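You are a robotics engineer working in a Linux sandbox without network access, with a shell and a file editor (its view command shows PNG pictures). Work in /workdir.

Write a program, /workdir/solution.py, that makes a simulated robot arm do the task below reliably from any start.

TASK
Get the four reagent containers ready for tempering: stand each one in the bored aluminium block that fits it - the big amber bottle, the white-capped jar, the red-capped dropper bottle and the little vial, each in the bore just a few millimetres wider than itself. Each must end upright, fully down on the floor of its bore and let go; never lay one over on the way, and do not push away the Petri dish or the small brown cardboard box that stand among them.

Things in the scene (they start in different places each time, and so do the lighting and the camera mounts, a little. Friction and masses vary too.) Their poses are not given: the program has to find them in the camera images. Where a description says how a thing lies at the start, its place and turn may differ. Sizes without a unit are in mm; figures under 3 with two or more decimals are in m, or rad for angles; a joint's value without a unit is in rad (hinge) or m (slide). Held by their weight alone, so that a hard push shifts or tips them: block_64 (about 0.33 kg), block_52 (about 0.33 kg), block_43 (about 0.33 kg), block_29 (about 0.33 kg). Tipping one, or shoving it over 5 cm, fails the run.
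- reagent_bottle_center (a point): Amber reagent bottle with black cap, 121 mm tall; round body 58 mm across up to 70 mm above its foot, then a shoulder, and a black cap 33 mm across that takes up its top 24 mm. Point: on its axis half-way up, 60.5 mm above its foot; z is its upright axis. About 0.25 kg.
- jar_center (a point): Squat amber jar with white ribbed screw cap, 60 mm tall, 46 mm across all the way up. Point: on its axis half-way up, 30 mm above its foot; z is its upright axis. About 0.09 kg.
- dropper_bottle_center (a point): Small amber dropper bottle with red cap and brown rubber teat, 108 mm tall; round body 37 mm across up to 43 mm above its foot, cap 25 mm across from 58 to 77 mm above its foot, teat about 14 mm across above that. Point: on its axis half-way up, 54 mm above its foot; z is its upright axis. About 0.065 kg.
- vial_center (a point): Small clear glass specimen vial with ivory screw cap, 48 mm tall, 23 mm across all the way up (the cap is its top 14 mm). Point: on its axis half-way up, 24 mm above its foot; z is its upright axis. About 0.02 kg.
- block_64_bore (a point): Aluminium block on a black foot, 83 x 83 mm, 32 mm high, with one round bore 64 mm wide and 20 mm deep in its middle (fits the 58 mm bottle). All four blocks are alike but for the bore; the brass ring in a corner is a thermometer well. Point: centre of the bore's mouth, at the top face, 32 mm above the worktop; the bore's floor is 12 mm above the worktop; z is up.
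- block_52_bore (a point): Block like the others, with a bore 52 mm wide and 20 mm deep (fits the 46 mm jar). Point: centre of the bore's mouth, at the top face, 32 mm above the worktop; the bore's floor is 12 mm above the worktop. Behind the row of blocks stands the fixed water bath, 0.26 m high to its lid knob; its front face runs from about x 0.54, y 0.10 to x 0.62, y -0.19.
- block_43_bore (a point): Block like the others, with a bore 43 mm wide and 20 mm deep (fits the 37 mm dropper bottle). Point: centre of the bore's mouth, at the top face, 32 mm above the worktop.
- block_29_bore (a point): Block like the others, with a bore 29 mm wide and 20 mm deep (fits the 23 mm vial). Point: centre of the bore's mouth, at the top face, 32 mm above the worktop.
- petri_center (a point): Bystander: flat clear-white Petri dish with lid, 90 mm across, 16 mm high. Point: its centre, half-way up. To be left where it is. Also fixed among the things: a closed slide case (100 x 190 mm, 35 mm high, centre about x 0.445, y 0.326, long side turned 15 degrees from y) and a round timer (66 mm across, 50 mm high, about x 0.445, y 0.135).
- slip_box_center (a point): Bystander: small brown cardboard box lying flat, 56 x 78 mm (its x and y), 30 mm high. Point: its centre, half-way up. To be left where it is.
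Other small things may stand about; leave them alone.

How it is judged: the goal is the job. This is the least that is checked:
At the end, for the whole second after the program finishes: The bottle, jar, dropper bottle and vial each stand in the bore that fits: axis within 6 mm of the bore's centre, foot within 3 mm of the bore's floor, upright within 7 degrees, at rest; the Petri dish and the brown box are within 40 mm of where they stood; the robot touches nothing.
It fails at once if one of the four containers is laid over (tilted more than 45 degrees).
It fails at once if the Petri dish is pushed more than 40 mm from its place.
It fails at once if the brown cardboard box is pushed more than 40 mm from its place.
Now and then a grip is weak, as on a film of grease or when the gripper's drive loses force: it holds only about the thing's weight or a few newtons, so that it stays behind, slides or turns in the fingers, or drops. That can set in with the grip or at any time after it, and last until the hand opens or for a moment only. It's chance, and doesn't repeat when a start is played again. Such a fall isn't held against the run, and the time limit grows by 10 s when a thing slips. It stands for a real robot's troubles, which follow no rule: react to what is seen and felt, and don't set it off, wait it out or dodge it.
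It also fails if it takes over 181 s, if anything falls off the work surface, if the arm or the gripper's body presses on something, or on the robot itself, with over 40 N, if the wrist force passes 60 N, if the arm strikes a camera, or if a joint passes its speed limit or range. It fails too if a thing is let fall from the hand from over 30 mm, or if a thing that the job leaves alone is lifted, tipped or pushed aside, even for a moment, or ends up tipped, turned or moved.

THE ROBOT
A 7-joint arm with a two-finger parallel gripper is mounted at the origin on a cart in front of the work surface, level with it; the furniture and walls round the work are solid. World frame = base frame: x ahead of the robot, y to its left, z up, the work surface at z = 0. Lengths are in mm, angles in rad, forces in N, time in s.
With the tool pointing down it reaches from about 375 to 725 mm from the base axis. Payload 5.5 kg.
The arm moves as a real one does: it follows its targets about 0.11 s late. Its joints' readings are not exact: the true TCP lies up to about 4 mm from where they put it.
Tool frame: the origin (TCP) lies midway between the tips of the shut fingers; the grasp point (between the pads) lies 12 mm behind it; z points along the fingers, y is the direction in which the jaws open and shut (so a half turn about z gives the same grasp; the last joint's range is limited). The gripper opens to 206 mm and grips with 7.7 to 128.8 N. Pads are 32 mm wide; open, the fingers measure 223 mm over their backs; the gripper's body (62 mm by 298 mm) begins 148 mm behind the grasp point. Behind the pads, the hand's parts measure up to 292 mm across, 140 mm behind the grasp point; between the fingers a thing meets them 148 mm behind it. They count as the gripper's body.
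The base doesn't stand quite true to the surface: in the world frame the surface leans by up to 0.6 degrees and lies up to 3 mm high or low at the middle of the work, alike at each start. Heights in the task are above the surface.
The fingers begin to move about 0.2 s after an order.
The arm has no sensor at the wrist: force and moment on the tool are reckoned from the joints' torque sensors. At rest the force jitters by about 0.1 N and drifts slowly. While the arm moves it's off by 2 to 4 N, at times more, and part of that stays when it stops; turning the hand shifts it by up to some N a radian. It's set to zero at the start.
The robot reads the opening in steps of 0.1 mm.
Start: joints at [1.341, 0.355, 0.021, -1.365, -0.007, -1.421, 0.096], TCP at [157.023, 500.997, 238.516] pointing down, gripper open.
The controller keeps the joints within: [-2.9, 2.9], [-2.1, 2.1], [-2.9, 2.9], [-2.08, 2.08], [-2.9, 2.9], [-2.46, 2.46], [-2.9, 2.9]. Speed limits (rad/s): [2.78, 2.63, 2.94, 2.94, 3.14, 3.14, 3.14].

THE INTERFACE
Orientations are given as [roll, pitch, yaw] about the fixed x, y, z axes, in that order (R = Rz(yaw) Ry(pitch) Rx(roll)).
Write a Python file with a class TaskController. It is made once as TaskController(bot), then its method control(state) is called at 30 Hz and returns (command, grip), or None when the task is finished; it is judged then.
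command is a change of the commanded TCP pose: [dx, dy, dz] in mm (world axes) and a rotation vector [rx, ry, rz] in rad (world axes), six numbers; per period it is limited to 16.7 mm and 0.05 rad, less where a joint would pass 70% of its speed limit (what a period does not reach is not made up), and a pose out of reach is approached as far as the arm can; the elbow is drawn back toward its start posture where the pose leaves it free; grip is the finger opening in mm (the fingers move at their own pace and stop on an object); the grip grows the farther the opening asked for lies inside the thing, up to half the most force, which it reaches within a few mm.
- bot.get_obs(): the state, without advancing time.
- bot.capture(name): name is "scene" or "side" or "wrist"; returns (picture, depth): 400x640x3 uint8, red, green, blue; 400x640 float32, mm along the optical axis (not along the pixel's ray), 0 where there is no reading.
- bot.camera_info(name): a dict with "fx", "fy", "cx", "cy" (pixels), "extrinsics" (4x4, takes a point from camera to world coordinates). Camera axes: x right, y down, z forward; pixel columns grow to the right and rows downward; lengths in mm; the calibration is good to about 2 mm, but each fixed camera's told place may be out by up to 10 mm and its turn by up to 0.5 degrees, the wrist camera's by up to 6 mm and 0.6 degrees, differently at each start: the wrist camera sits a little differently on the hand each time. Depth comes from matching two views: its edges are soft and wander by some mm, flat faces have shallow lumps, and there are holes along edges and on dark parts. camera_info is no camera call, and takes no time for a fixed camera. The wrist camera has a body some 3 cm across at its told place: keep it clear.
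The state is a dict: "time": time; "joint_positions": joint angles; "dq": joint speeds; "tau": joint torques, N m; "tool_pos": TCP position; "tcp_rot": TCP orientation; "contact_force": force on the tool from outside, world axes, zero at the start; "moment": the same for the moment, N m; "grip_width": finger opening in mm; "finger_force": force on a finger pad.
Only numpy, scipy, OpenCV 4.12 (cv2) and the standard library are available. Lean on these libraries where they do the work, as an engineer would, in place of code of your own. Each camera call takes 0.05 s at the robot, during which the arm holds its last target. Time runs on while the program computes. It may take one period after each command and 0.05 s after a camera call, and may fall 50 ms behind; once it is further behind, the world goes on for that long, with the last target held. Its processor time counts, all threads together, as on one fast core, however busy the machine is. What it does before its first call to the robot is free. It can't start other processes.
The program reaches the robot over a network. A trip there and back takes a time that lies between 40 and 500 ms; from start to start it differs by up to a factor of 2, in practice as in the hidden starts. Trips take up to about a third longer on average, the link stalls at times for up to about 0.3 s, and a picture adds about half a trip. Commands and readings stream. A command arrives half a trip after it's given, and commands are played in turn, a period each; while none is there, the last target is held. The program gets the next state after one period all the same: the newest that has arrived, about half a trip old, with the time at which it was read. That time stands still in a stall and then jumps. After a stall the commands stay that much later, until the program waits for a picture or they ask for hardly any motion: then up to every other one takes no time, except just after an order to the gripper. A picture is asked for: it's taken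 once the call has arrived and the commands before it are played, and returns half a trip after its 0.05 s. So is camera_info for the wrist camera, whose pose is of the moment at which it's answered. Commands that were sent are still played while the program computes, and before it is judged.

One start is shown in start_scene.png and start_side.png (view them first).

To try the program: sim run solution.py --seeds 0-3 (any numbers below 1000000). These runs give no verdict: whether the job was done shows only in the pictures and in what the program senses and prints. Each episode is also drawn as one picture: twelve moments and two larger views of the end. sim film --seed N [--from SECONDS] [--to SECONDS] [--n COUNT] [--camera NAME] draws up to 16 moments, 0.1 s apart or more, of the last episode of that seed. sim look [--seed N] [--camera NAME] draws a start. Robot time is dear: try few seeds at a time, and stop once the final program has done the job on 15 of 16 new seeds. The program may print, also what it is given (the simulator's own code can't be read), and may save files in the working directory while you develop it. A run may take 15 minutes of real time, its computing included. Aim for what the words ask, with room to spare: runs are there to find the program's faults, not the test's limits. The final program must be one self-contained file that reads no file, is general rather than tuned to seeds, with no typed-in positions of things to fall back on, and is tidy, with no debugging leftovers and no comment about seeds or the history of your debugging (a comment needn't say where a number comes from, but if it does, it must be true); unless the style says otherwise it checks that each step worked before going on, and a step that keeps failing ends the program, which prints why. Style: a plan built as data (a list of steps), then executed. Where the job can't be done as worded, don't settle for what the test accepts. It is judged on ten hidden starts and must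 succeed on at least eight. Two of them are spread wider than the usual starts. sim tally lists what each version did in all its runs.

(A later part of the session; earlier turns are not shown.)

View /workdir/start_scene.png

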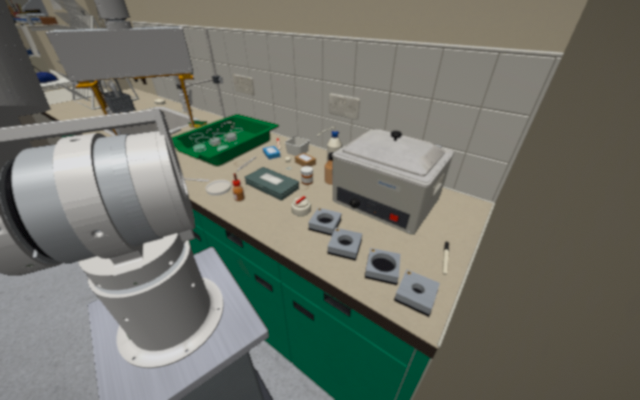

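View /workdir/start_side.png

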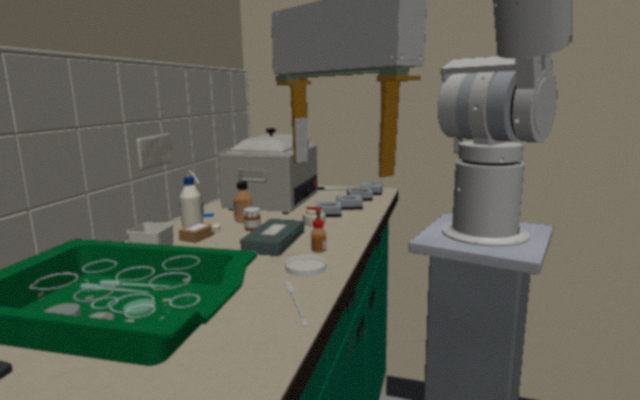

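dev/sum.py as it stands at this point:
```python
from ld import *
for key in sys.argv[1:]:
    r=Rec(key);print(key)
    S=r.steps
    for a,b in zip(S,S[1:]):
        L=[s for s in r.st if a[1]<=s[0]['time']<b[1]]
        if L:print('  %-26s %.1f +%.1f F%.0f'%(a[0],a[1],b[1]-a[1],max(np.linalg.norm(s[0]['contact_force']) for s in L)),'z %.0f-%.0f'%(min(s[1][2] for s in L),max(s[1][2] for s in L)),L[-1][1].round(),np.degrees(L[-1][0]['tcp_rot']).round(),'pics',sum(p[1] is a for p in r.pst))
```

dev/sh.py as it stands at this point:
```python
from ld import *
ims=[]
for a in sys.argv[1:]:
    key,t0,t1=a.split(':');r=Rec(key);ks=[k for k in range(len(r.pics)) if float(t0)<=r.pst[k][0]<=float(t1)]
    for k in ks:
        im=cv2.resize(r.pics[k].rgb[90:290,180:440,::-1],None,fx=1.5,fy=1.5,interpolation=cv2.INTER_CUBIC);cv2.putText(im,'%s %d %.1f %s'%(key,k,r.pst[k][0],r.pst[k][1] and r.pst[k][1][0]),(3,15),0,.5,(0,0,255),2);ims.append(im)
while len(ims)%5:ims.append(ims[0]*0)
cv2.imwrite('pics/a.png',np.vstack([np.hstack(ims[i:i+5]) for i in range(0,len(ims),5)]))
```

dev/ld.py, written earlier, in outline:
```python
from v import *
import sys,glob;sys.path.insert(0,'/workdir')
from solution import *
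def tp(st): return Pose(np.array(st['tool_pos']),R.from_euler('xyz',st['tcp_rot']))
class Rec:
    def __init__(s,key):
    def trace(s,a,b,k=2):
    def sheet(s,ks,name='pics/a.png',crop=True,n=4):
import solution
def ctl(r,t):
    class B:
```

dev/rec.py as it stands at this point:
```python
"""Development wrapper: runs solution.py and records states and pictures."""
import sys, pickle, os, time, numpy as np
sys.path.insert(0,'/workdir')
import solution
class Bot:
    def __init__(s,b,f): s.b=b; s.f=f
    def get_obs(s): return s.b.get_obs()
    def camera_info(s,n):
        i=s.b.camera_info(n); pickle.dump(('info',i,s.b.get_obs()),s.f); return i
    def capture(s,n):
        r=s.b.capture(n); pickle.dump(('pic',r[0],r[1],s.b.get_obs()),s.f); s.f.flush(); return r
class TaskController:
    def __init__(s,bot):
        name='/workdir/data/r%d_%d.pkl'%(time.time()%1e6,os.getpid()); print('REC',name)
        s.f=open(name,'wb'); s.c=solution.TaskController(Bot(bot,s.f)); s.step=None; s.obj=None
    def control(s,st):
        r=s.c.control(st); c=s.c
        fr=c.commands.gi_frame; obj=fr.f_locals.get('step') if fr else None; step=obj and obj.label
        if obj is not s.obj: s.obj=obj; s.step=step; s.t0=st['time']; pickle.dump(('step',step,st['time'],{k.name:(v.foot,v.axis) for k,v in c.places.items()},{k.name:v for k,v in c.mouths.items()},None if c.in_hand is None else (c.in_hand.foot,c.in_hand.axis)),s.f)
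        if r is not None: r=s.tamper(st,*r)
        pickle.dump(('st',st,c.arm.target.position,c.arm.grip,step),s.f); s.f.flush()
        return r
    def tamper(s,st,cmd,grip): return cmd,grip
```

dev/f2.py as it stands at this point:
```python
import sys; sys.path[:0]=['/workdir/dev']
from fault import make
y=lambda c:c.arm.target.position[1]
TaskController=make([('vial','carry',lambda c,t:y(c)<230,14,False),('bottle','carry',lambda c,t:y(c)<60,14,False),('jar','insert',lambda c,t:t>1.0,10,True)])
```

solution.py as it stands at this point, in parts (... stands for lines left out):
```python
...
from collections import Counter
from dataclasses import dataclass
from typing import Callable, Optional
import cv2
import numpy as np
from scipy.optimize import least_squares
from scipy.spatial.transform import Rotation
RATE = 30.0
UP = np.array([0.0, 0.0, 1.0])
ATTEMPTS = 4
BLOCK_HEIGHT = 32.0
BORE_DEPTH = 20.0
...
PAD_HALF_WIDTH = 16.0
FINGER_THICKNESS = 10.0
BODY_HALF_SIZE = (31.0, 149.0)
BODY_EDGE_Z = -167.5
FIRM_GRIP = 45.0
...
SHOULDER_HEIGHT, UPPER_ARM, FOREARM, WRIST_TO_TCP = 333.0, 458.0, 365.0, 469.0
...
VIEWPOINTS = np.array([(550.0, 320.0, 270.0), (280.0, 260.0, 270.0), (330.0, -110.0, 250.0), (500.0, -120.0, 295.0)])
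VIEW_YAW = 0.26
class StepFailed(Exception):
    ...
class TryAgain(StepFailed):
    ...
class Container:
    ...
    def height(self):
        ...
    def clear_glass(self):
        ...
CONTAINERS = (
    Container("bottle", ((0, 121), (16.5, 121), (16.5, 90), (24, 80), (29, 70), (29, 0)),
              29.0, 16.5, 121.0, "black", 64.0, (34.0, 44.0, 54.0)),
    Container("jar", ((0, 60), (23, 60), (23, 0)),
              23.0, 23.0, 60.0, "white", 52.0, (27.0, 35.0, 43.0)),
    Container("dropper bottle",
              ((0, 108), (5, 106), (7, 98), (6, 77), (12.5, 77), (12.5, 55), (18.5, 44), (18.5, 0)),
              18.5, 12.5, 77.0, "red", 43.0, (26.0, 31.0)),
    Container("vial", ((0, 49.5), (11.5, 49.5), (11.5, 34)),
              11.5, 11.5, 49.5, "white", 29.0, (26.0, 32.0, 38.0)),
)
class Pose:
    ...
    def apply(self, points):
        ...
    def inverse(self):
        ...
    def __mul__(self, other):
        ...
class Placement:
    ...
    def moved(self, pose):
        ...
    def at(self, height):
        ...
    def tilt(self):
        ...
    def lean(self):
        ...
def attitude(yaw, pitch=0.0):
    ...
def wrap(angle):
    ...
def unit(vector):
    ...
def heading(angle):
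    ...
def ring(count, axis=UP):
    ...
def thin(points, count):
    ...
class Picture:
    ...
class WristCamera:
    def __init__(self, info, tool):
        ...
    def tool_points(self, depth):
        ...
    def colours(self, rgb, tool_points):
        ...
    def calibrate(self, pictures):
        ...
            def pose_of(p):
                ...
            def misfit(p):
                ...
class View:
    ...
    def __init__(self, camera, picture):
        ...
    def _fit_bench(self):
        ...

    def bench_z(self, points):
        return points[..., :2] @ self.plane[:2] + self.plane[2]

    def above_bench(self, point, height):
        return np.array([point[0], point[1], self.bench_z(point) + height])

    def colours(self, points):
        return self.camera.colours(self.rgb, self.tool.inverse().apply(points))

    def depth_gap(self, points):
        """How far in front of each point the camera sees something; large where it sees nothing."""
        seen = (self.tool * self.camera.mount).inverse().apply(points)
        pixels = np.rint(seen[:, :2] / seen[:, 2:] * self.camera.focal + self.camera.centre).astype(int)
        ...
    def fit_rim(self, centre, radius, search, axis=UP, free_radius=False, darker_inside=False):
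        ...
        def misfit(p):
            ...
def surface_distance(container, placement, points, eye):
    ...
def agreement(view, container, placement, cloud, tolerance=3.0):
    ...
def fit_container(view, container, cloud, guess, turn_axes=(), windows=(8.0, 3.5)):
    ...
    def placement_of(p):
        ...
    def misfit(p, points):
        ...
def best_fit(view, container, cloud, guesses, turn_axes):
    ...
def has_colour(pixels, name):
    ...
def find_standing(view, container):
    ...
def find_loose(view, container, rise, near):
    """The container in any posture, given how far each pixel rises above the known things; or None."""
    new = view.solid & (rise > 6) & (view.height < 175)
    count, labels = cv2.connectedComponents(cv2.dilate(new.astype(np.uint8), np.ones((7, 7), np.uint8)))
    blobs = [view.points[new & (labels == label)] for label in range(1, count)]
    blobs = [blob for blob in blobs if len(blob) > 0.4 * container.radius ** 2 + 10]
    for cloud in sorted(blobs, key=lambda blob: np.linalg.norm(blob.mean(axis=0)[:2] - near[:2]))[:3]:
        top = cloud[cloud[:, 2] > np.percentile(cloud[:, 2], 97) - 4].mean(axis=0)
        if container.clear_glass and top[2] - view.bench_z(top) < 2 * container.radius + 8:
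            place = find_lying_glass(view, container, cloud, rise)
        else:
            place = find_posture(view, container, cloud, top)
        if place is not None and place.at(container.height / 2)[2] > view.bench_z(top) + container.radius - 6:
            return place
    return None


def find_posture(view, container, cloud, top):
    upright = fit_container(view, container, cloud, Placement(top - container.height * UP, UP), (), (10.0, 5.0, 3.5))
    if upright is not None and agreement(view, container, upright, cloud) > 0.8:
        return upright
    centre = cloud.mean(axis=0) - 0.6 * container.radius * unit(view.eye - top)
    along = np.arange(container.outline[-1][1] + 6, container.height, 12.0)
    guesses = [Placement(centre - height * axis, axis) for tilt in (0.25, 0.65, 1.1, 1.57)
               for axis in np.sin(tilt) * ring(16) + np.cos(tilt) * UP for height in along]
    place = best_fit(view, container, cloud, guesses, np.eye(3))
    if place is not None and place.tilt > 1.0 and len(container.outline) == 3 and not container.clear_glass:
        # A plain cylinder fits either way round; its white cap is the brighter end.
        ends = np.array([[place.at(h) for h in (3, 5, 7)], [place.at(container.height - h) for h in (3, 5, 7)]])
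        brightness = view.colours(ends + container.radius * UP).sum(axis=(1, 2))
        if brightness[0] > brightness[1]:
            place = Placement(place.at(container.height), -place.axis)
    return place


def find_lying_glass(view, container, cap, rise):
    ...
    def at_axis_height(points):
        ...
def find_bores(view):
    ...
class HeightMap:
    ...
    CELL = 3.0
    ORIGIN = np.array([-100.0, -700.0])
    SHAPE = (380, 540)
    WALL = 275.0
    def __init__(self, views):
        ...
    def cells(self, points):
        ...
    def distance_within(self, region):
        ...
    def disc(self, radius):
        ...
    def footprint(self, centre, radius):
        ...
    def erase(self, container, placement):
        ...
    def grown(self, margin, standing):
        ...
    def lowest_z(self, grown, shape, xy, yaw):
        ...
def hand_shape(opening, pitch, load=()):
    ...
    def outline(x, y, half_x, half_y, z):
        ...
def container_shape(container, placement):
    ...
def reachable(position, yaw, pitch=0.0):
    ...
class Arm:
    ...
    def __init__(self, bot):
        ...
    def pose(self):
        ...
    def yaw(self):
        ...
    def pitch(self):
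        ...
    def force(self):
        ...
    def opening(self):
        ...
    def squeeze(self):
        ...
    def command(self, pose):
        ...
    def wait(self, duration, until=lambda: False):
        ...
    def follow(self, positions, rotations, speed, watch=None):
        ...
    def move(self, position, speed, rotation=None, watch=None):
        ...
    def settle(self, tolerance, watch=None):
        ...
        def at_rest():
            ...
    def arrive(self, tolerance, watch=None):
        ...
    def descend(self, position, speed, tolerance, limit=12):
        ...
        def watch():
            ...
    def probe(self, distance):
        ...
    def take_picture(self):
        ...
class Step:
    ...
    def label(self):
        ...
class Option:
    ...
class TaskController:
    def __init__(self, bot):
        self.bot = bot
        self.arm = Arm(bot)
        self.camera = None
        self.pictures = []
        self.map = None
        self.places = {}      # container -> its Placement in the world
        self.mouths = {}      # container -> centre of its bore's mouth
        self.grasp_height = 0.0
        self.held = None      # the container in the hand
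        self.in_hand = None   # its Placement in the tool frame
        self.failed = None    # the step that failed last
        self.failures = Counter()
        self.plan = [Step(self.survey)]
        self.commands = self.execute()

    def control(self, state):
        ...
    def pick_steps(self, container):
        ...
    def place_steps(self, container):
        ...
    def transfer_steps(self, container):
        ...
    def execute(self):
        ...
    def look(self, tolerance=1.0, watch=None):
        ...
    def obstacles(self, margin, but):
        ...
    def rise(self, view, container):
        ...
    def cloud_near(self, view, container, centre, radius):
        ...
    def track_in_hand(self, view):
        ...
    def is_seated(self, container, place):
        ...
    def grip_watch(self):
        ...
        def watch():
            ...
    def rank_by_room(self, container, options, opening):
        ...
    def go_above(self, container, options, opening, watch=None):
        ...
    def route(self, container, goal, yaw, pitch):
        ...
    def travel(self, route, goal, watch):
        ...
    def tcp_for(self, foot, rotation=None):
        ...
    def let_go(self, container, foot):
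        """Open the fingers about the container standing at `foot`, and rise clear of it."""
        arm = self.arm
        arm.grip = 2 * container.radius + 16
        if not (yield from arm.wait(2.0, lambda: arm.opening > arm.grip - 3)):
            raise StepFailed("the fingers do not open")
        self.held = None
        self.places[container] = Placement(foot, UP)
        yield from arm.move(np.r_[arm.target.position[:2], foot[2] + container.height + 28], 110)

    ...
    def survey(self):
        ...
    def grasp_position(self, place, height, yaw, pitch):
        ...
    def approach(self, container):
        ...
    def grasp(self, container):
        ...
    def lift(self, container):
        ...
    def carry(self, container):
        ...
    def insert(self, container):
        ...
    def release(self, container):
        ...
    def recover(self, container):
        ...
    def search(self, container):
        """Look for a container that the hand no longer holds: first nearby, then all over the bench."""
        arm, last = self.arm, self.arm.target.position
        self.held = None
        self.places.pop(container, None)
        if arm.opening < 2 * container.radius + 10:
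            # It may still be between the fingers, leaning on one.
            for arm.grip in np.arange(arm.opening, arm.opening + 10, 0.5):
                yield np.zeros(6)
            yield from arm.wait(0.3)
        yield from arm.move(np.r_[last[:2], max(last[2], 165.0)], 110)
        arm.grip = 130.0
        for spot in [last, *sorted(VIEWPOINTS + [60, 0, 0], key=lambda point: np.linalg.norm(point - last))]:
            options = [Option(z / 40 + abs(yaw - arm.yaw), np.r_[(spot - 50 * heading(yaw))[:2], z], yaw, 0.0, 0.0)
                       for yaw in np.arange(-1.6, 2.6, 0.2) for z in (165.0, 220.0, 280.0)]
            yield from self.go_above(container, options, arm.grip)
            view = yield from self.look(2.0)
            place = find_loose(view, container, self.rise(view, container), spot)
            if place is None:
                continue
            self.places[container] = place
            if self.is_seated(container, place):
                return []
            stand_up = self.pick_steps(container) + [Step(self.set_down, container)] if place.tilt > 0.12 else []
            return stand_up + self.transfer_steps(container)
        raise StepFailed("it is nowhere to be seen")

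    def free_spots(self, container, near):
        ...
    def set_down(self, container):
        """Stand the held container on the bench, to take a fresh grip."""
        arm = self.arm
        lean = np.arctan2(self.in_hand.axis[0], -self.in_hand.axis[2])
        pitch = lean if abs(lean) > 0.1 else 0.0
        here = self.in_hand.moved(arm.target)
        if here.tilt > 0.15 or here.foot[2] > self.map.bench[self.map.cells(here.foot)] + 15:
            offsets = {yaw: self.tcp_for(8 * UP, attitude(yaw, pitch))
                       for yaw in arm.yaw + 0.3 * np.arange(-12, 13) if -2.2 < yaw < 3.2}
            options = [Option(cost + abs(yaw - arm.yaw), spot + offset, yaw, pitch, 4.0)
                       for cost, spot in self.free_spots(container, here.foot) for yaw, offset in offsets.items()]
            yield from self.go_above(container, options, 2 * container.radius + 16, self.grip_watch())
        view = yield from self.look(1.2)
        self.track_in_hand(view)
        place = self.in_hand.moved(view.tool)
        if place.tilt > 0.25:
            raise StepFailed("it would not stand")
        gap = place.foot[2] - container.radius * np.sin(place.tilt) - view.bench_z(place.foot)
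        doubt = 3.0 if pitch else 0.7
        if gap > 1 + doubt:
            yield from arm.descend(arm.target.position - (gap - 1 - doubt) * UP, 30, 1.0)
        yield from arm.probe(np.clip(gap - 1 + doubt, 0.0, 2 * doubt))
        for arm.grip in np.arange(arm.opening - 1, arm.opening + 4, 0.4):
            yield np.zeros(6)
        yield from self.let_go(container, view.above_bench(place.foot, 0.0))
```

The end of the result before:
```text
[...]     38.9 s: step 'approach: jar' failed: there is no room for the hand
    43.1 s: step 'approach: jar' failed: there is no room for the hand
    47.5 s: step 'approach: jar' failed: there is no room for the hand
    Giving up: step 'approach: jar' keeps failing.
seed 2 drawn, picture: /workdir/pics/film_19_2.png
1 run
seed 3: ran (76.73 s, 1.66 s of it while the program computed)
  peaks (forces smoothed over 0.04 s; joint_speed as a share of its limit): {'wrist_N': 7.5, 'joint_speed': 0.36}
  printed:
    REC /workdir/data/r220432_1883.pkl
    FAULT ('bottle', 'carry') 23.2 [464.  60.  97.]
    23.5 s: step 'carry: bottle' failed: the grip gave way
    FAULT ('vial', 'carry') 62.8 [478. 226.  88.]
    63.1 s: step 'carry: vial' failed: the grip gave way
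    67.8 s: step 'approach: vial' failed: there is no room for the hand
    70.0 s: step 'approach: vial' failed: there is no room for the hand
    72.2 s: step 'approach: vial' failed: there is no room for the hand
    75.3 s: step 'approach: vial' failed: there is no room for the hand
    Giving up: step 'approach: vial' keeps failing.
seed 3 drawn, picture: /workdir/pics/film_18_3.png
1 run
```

```bash
cd /workdir; python3 dev/sum.py 1886 1883; python3 dev/sh.py 1886:21:39 1883:23:33 1883:63:71; python3 - <<'E'
import sys;sys.path.insert(0,'dev')
from ld import *
for k,n in(('1886','jar'),('1883','vial')):
    r=Rec(k);print([s[2].get(n) for s in r.steps[-5:]])
E
```

View /workdir/pics/a.png

```text
1886
  survey                     0.0 +9.7 F5 z 238-295 [ 500. -120.  295.] [-180.   -0.   15.] pics 4
  approach: jar              9.7 +4.6 F5 z 82-295 [540. 360.  82.] [180.  -0.  19.] pics 1
  grasp: jar                 14.3 +3.1 F5 z 25-82 [540. 359.  25.] [-180.   -0.   19.] pics 0
  lift: jar                  17.3 +1.1 F10 z 25-35 [540. 359.  35.] [180.  -0.  19.] pics 1
  carry: jar                 18.4 +3.9 F4 z 35-88 [493.  89.  88.] [-180.   -0.   25.] pics 0
  recover: jar               22.3 +1.0 F4 z 88-88 [493.  89.  88.] [-180.   -0.   32.] pics 0
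  search: jar                23.3 +10.6 F6 z 88-205 [299. 232. 165.] [180.  -0.  34.] pics 3
  recover: jar               33.9 +1.2 F2 z 165-165 [299. 232. 165.] [180.  -0.  34.] pics 0
  search: jar                35.1 +3.6 F6 z 165-165 [291. 270. 165.] [-180.   -0.  -11.] pics 2
  recover: jar               38.7 +1.2 F2 z 165-165 [291. 270. 165.] [180.  -0. -11.] pics 0
  search: jar                39.9 +3.1 F5 z 165-165 [291. 270. 165.] [180.  -0. -11.] pics 2
  recover: jar               43.0 +1.1 F2 z 165-165 [291. 270. 165.] [180.  -0. -11.] pics 0
  search: jar                44.1 +3.2 F6 z 165-165 [291. 270. 165.] [180.  -0. -12.] pics 2
1883
  survey                     0.0 +10.0 F5 z 238-295 [ 500. -120.  295.] [-180.   -0.   15.] pics 4
  approach: bottle           10.0 +4.4 F5 z 142-295 [599. 248. 142.] [180.  -0.  79.] pics 1
  grasp: bottle              14.4 +4.0 F3 z 31-142 [600. 249.  31.] [-180.   -0.   79.] pics 0
  lift: bottle               18.4 +1.1 F5 z 31-41 [600. 249.  41.] [180.  -0.  79.] pics 1
  carry: bottle              19.5 +4.1 F6 z 41-97 [455.  16.  97.] [-180.   -0.   79.] pics 0
  recover: bottle            23.5 +0.6 F22 z 97-97 [455.  16.  97.] [180.  -0.  79.] pics 0
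  search: bottle             24.2 +3.3 F7 z 97-165 [447. -33. 165.] [-180.    0.   80.] pics 1
  approach: bottle           27.5 +3.3 F4 z 165-173 [450.  38. 173.] [-180.   -0.   35.] pics 1
  grasp: bottle              30.8 +4.3 F4 z 62-173 [449.  38.  62.] [-180.   -0.   35.] pics 0
  lift: bottle               35.1 +1.1 F5 z 62-72 [449.  38.  72.] [-180.   -0.   35.] pics 1
  carry: bottle              36.2 +3.7 F6 z 72-79 [ 432. -214.   75.] [180.  -0.  45.] pics 0
  insert: bottle             39.8 +7.8 F5 z 41-75 [ 433. -214.   41.] [180.  -0.  45.] pics 3
  release: bottle            47.6 +2.5 F4 z 41-156 [ 433. -214.  156.] [-180.   -0.   45.] pics 1
  approach: vial             50.1 +4.9 F5 z 73-156 [485. 484.  73.] [-180.   -0.   36.] pics 1
  grasp: vial                55.0 +3.0 F6 z 24-73 [486. 483.  24.] [180.   0.  36.] pics 0
  lift: vial                 58.1 +1.1 F3 z 24-34 [486. 483.  34.] [-180.   -0.   36.] pics 1
  carry: vial                59.2 +4.0 F5 z 34-88 [477. 181.  88.] [180.  -0.  36.] pics 0
  recover: vial              63.1 +0.9 F3 z 88-88 [477. 181.  88.] [180.  -0.  36.] pics 0
  search: vial               64.1 +3.5 F4 z 88-165 [435. 153. 165.] [180.  -0.  34.] pics 1
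  recover: vial              67.6 +0.9 F2 z 165-165 [435. 153. 165.] [180.  -0.  34.] pics 0
  search: vial               68.5 +1.3 F5 z 165-165 [394. 124. 165.] [180.  -0.  34.] pics 1
  recover: vial              69.8 +0.9 F2 z 165-165 [394. 124. 165.] [180.  -0.  34.] pics 0
  search: vial               70.7 +1.3 F4 z 165-165 [353.  96. 165.] [-180.   -0.   34.] pics 1
  recover: vial              72.0 +0.9 F1 z 165-165 [353.  96. 165.] [-180.   -0.   34.] pics 0
  search: vial               72.9 +2.1 F2 z 165-165 [344.  47. 165.] [180.  -0.  80.] pics 1
[(array([497.288,  80.32 ,  18.114]), array([ 0.636, -0.772, -0.024])), None, (array([497.403,  82.044,  18.225]), array([ 0.631, -0.775, -0.035])), None, (array([498.175,  82.963,  17.858]), array([ 0.619, -0.784, -0.033]))]
[(array([483.782, 174.678,   7.933]), array([ 0.416, -0.909, -0.008])), None, (array([484.509, 173.862,   7.393]), array([ 0.399, -0.917, -0.008])), None, (array([485.08 , 175.288,   7.724]), array([ 0.385, -0.923, -0.008]))]
```

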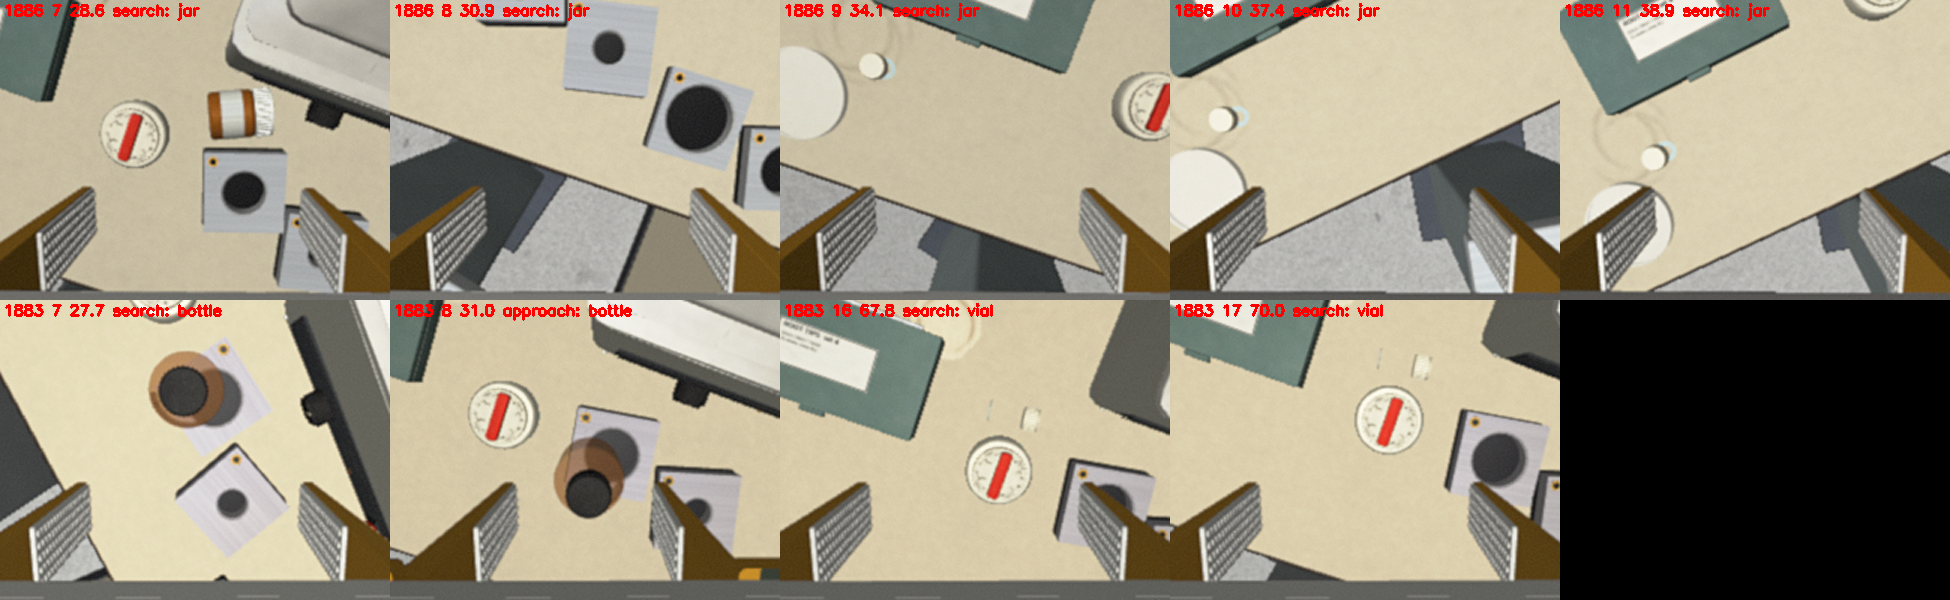

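```bash
cd /workdir; cat > dev/t11.py <<'E'
from ld import *
import time
r=Rec('1886');c=ctl(r,28);k=by['jar'];v=View(r.cam,r.pics[7]);rise=c.rise(v,k)
o=solution.find_posture
def fp(view,container,cloud,top):
    t=time.time();p=o(view,container,cloud,top);print(len(cloud),cloud.mean(0),top,p,p and agreement(view,container,p,cloud),time.time()-t);return p
solution.find_posture=fp
print(find_loose(v,k,rise,np.array([493,89,88.])))
cv2.imwrite('pics/a.png',cv2.resize(np.hstack([v.rgb[...,::-1],np.dstack([(v.solid&(rise>6)&(v.height<175))*255]*3).astype(np.uint8)]),None,fx=1.5,fy=1.5))
E
OMP_NUM_THREADS=1 python3 dev/t11.py
```

View /workdir/pics/a.png

```text
1269 [516.598  63.315  36.678] [516.148  62.573  40.408] Placement(foot=array([518.07 ,  69.951, -19.183]), axis=array([-0.117, -0.135,  0.984])) 0.6821475491748854 0.48357295989990234
None
```

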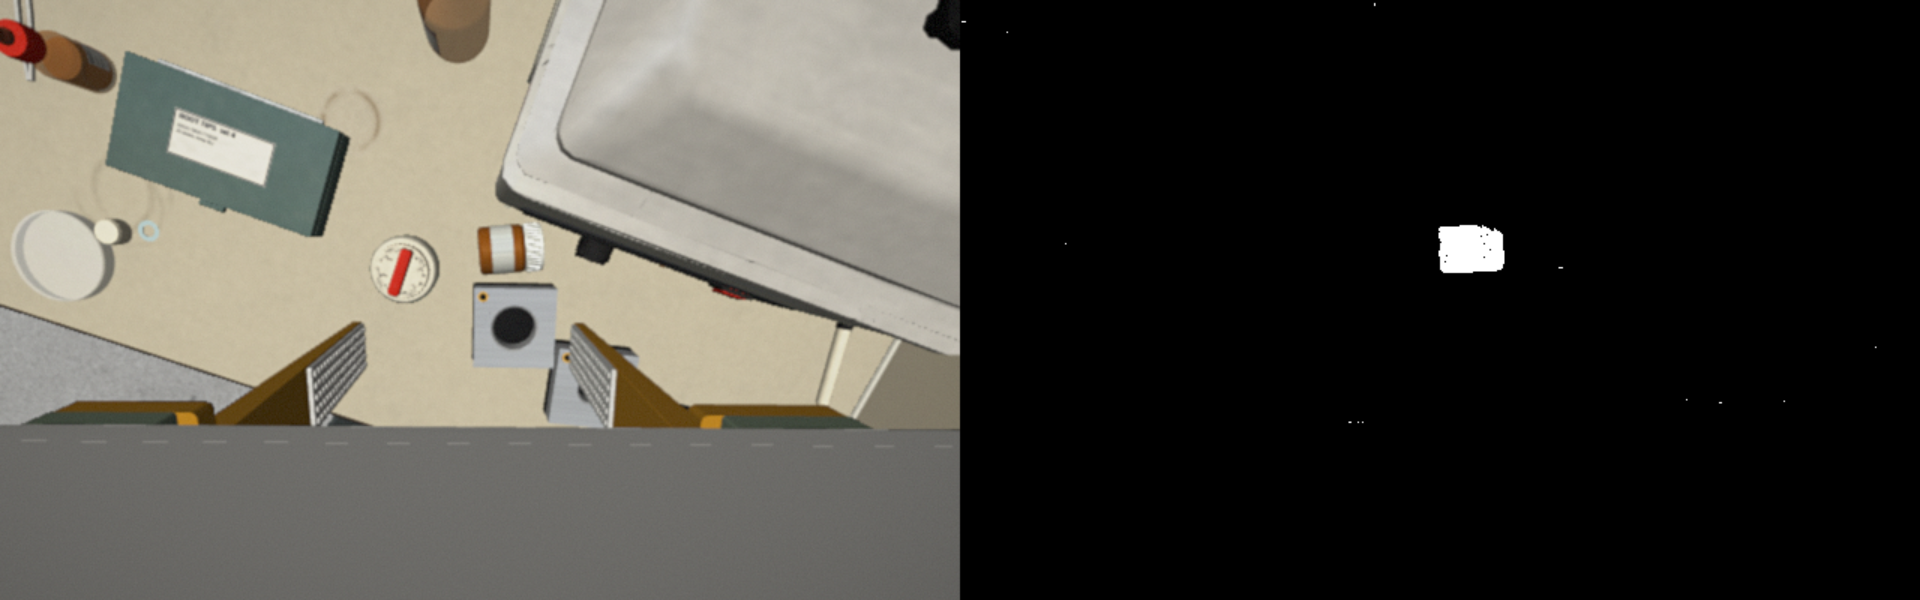

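```bash
cd /workdir; python3 - <<'E'
s=open('solution.py').read()
def rep(a,b):
    global s
    assert s.count(a)==1,a
    s=s.replace(a,b)
rep('''    def colours(self, points):
''','''    def gap_under(self, container, placement):
        """Height of a container's lowest point above the bench."""
        lowest_end = min(placement.foot[2], placement.at(container.height)[2])
        return lowest_end - container.radius * np.sin(placement.tilt) - self.bench_z(placement.foot)

    def colours(self, points):
''')
rep("place.at(container.height / 2)[2] > view.bench_z(top) + container.radius - 6:","view.gap_under(container, place) > -9:")
rep("    place = best_fit(view, container, cloud, guesses, np.eye(3))","""    guesses = [guess for guess in guesses if view.gap_under(container, guess) > -9]
    place = best_fit(view, container, cloud, guesses, np.eye(3))""")
rep("    if upright is not None and agreement(view, container, upright, cloud) > 0.8:","    if upright and view.gap_under(container, upright) > -4 and agreement(view, container, upright, cloud) > 0.8:")
rep("gap = place.foot[2] - container.radius * np.sin(place.tilt) - view.bench_z(place.foot)","gap = view.gap_under(container, place)")
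rep("""        self.held = None
        self.places.pop(container, None)
""","""        likeliest = last if self.held or container not in self.places else self.places[container].foot
        self.held = None
        self.places.pop(container, None)
""")
rep("for spot in [last, *sorted","for spot in [likeliest, *sorted")
open('solution.py','w').write(s)
E
OMP_NUM_THREADS=1 python3 dev/t11.py
cat > dev/topple.py <<'E'
"""Development only: lays a container over in the open, then lets the program recover."""
import sys; sys.path[:0]=['/workdir','/workdir/dev']
import rec, solution, numpy as np
from solution import *
def make(cases):
    class T(solution.TaskController):
        done=set()
        def transfer_steps(s,c): return super().transfer_steps(c) if c.name in cases else []
        def carry(s,c):
            if c in s.done: return (yield from super().carry(c))
            s.done.add(c); xy,yaw,pitch=cases[c.name]; a=s.arm
            p=s.tcp_for(np.array([*xy,c.radius*.7+6]),attitude(yaw,pitch))
            yield from s.go_above(c,[Option(0,p,yaw,pitch,0)],2*c.radius+10)
            a.grip=2*c.radius+14; yield from a.wait(.9)
            yield from a.move(a.target.position+[0,0,100],200); yield from a.move(a.target.position,100,attitude(yaw))
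            raise StepFailed('FORCED')
    solution.TaskController=T
    return rec.TaskController
E
cat > dev/f3.py <<'E'
import sys; sys.path[:0]=['/workdir/dev']
from topple import make
TaskController=make({'dropper bottle':((345,150),1.6,-.65),'jar':((345,200),1.5,-.8)})
E
cat > dev/f4.py <<'E'
import sys; sys.path[:0]=['/workdir/dev']
from topple import make
TaskController=make({'vial':((350,200),1.2,-.6),'bottle':((570,330),.2,.7)})
E
sim run dev/f3.py --seeds 2 & sim run dev/f4.py --seeds 3; wait
```

```text
1269 [516.598  63.315  36.678] [516.148  62.573  40.408] Placement(foot=array([499.016,  84.676,  18.836]), axis=array([ 0.614, -0.789, -0.022])) 0.9573124770977711 0.28830385208129883
Placement(foot=array([499.016,  84.676,  18.836]), axis=array([ 0.614, -0.789, -0.022]))
seed 2: ran (37.82 s, 2.39 s of it while the program computed)
  peaks (forces smoothed over 0.04 s; joint_speed as a share of its limit): {'wrist_N': 8.56, 'joint_speed': 0.36}
  printed:
    REC /workdir/data/r220616_2008.pkl
    27.8 s: step 'carry: jar' failed: FORCED
    30.4 s: step 'approach: jar' failed: there is no room for the hand
    32.5 s: step 'approach: jar' failed: there is no room for the hand
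    34.3 s: step 'approach: jar' failed: there is no room for the hand
    36.1 s: step 'approach: jar' failed: there is no room for the hand
    Giving up: step 'approach: jar' keeps failing.
seed 2 drawn, picture: /workdir/pics/film_20_2.png
1 run
seed 3: ran (64.51 s, 1.57 s of it while the program computed)
  peaks (forces smoothed over 0.04 s; joint_speed as a share of its limit): {'wrist_N': 3.81, 'joint_speed': 0.36}
  printed:
    REC /workdir/data/r220616_2009.pkl
    19.7 s: step 'carry: bottle' failed: there is no room for the hand
    55.4 s: step 'carry: vial' failed: FORCED
    58.2 s: step 'approach: vial' failed: there is no room for the hand
    60.0 s: step 'approach: vial' failed: there is no room for the hand
    61.5 s: step 'approach: vial' failed: there is no room for the hand
    63.1 s: step 'approach: vial' failed: there is no room for the hand
    Giving up: step 'approach: vial' keeps failing.
seed 3 drawn, picture: /workdir/pics/film_21_3.png
1 run
```

```bash
cd /workdir; cat > dev/t12.py <<'E'
from ld import *
for key,n,t in(('2008','jar',31),('2009','vial',58.5)):
    r=Rec(key);c=ctl(r,t);k=by[n];pl=[s[2][n] for s in r.steps if n in s[2]][-1];print(pl);place=Placement(*pl)
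    d=np.arctan2(place.axis[1],place.axis[0]);g=c.obstacles(3,k)
    for h in(-1,0,1):
        for lean in np.arange(0,1.1,.15):
            yaw=d+h*np.pi;p=-lean*(-1)**h;pos=c.grasp_position(place,k.tip_heights[0],yaw,p)
            sh=hand_shape(2*k.radius+26,p)
            print(h,round(yaw,2),round(p,2),reachable(pos,np.array(yaw),p),pos.round(),c.map.lowest_z(g,sh,pos[None,:2],np.array([yaw])).round())
E
python3 dev/t12.py; python3 dev/sh.py 2008:28:31 2009:56:59
```

View /workdir/pics/a.png

```text
(array([347.03 , 232.145,  20.009]), array([ 0.113,  0.993, -0.014]))
-1 -1.68 0.0 True [351. 269.   9.] [21.]
-1 -1.68 0.15 True [351. 267.  10.] [26.]
-1 -1.68 0.3 False [351. 266.  10.] [29.]
-1 -1.68 0.45 False [351. 265.  10.] [28.]
-1 -1.68 0.6 False [351. 263.  11.] [22.]
-1 -1.68 0.75 False [350. 262.  13.] [26.]
-1 -1.68 0.9 False [350. 261.  15.] [30.]
-1 -1.68 1.05 False [350. 260.  16.] [27.]
0 1.46 -0.0 True [351. 269.   9.] [21.]
0 1.46 -0.15 True [351. 267.  10.] [26.]
0 1.46 -0.3 True [351. 266.  10.] [29.]
0 1.46 -0.45 True [351. 265.  10.] [28.]
0 1.46 -0.6 True [351. 263.  11.] [22.]
0 1.46 -0.75 True [350. 262.  13.] [26.]
0 1.46 -0.9 True [350. 261.  15.] [30.]
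0 1.46 -1.05 True [350. 260.  16.] [27.]
1 4.6 0.0 False [351. 269.   9.] [21.]
1 4.6 0.15 False [351. 267.  10.] [26.]
1 4.6 0.3 False [351. 266.  10.] [29.]
1 4.6 0.45 False [351. 265.  10.] [28.]
1 4.6 0.6 False [351. 263.  11.] [22.]
1 4.6 0.75 False [350. 262.  13.] [26.]
1 4.6 0.9 False [350. 261.  15.] [30.]
1 4.6 1.05 False [350. 260.  16.] [27.]
(array([359.329, 214.53 ,   8.18 ]), array([0.402, 0.916, 0.004]))
-1 -1.98 0.0 True [374. 248.   3.] [34.]
-1 -1.98 0.15 False [373. 246.   5.] [36.]
-1 -1.98 0.3 False [373. 245.   7.] [37.]
-1 -1.98 0.45 False [372. 244.  10.] [30.]
-1 -1.98 0.6 False [372. 242.  12.] [35.]
-1 -1.98 0.75 False [371. 241.  14.] [37.]
-1 -1.98 0.9 False [371. 240.  15.] [34.]
-1 -1.98 1.05 False [370. 240.  17.] [37.]
0 1.16 -0.0 True [374. 248.   3.] [34.]
0 1.16 -0.15 True [373. 246.   5.] [36.]
0 1.16 -0.3 True [373. 245.   7.] [37.]
0 1.16 -0.45 True [372. 244.  10.] [30.]
0 1.16 -0.6 True [372. 242.  12.] [35.]
0 1.16 -0.75 True [371. 241.  14.] [37.]
0 1.16 -0.9 True [371. 240.  15.] [34.]
0 1.16 -1.05 False [370. 240.  17.] [37.]
1 4.3 0.0 False [374. 248.   3.] [34.]
1 4.3 0.15 False [373. 246.   5.] [36.]
1 4.3 0.3 False [373. 245.   7.] [37.]
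1 4.3 0.45 False [372. 244.  10.] [30.]
1 4.3 0.6 False [372. 242.  12.] [35.]
1 4.3 0.75 False [371. 241.  14.] [37.]
1 4.3 0.9 False [371. 240.  15.] [34.]
1 4.3 1.05 False [370. 240.  17.] [37.]
```

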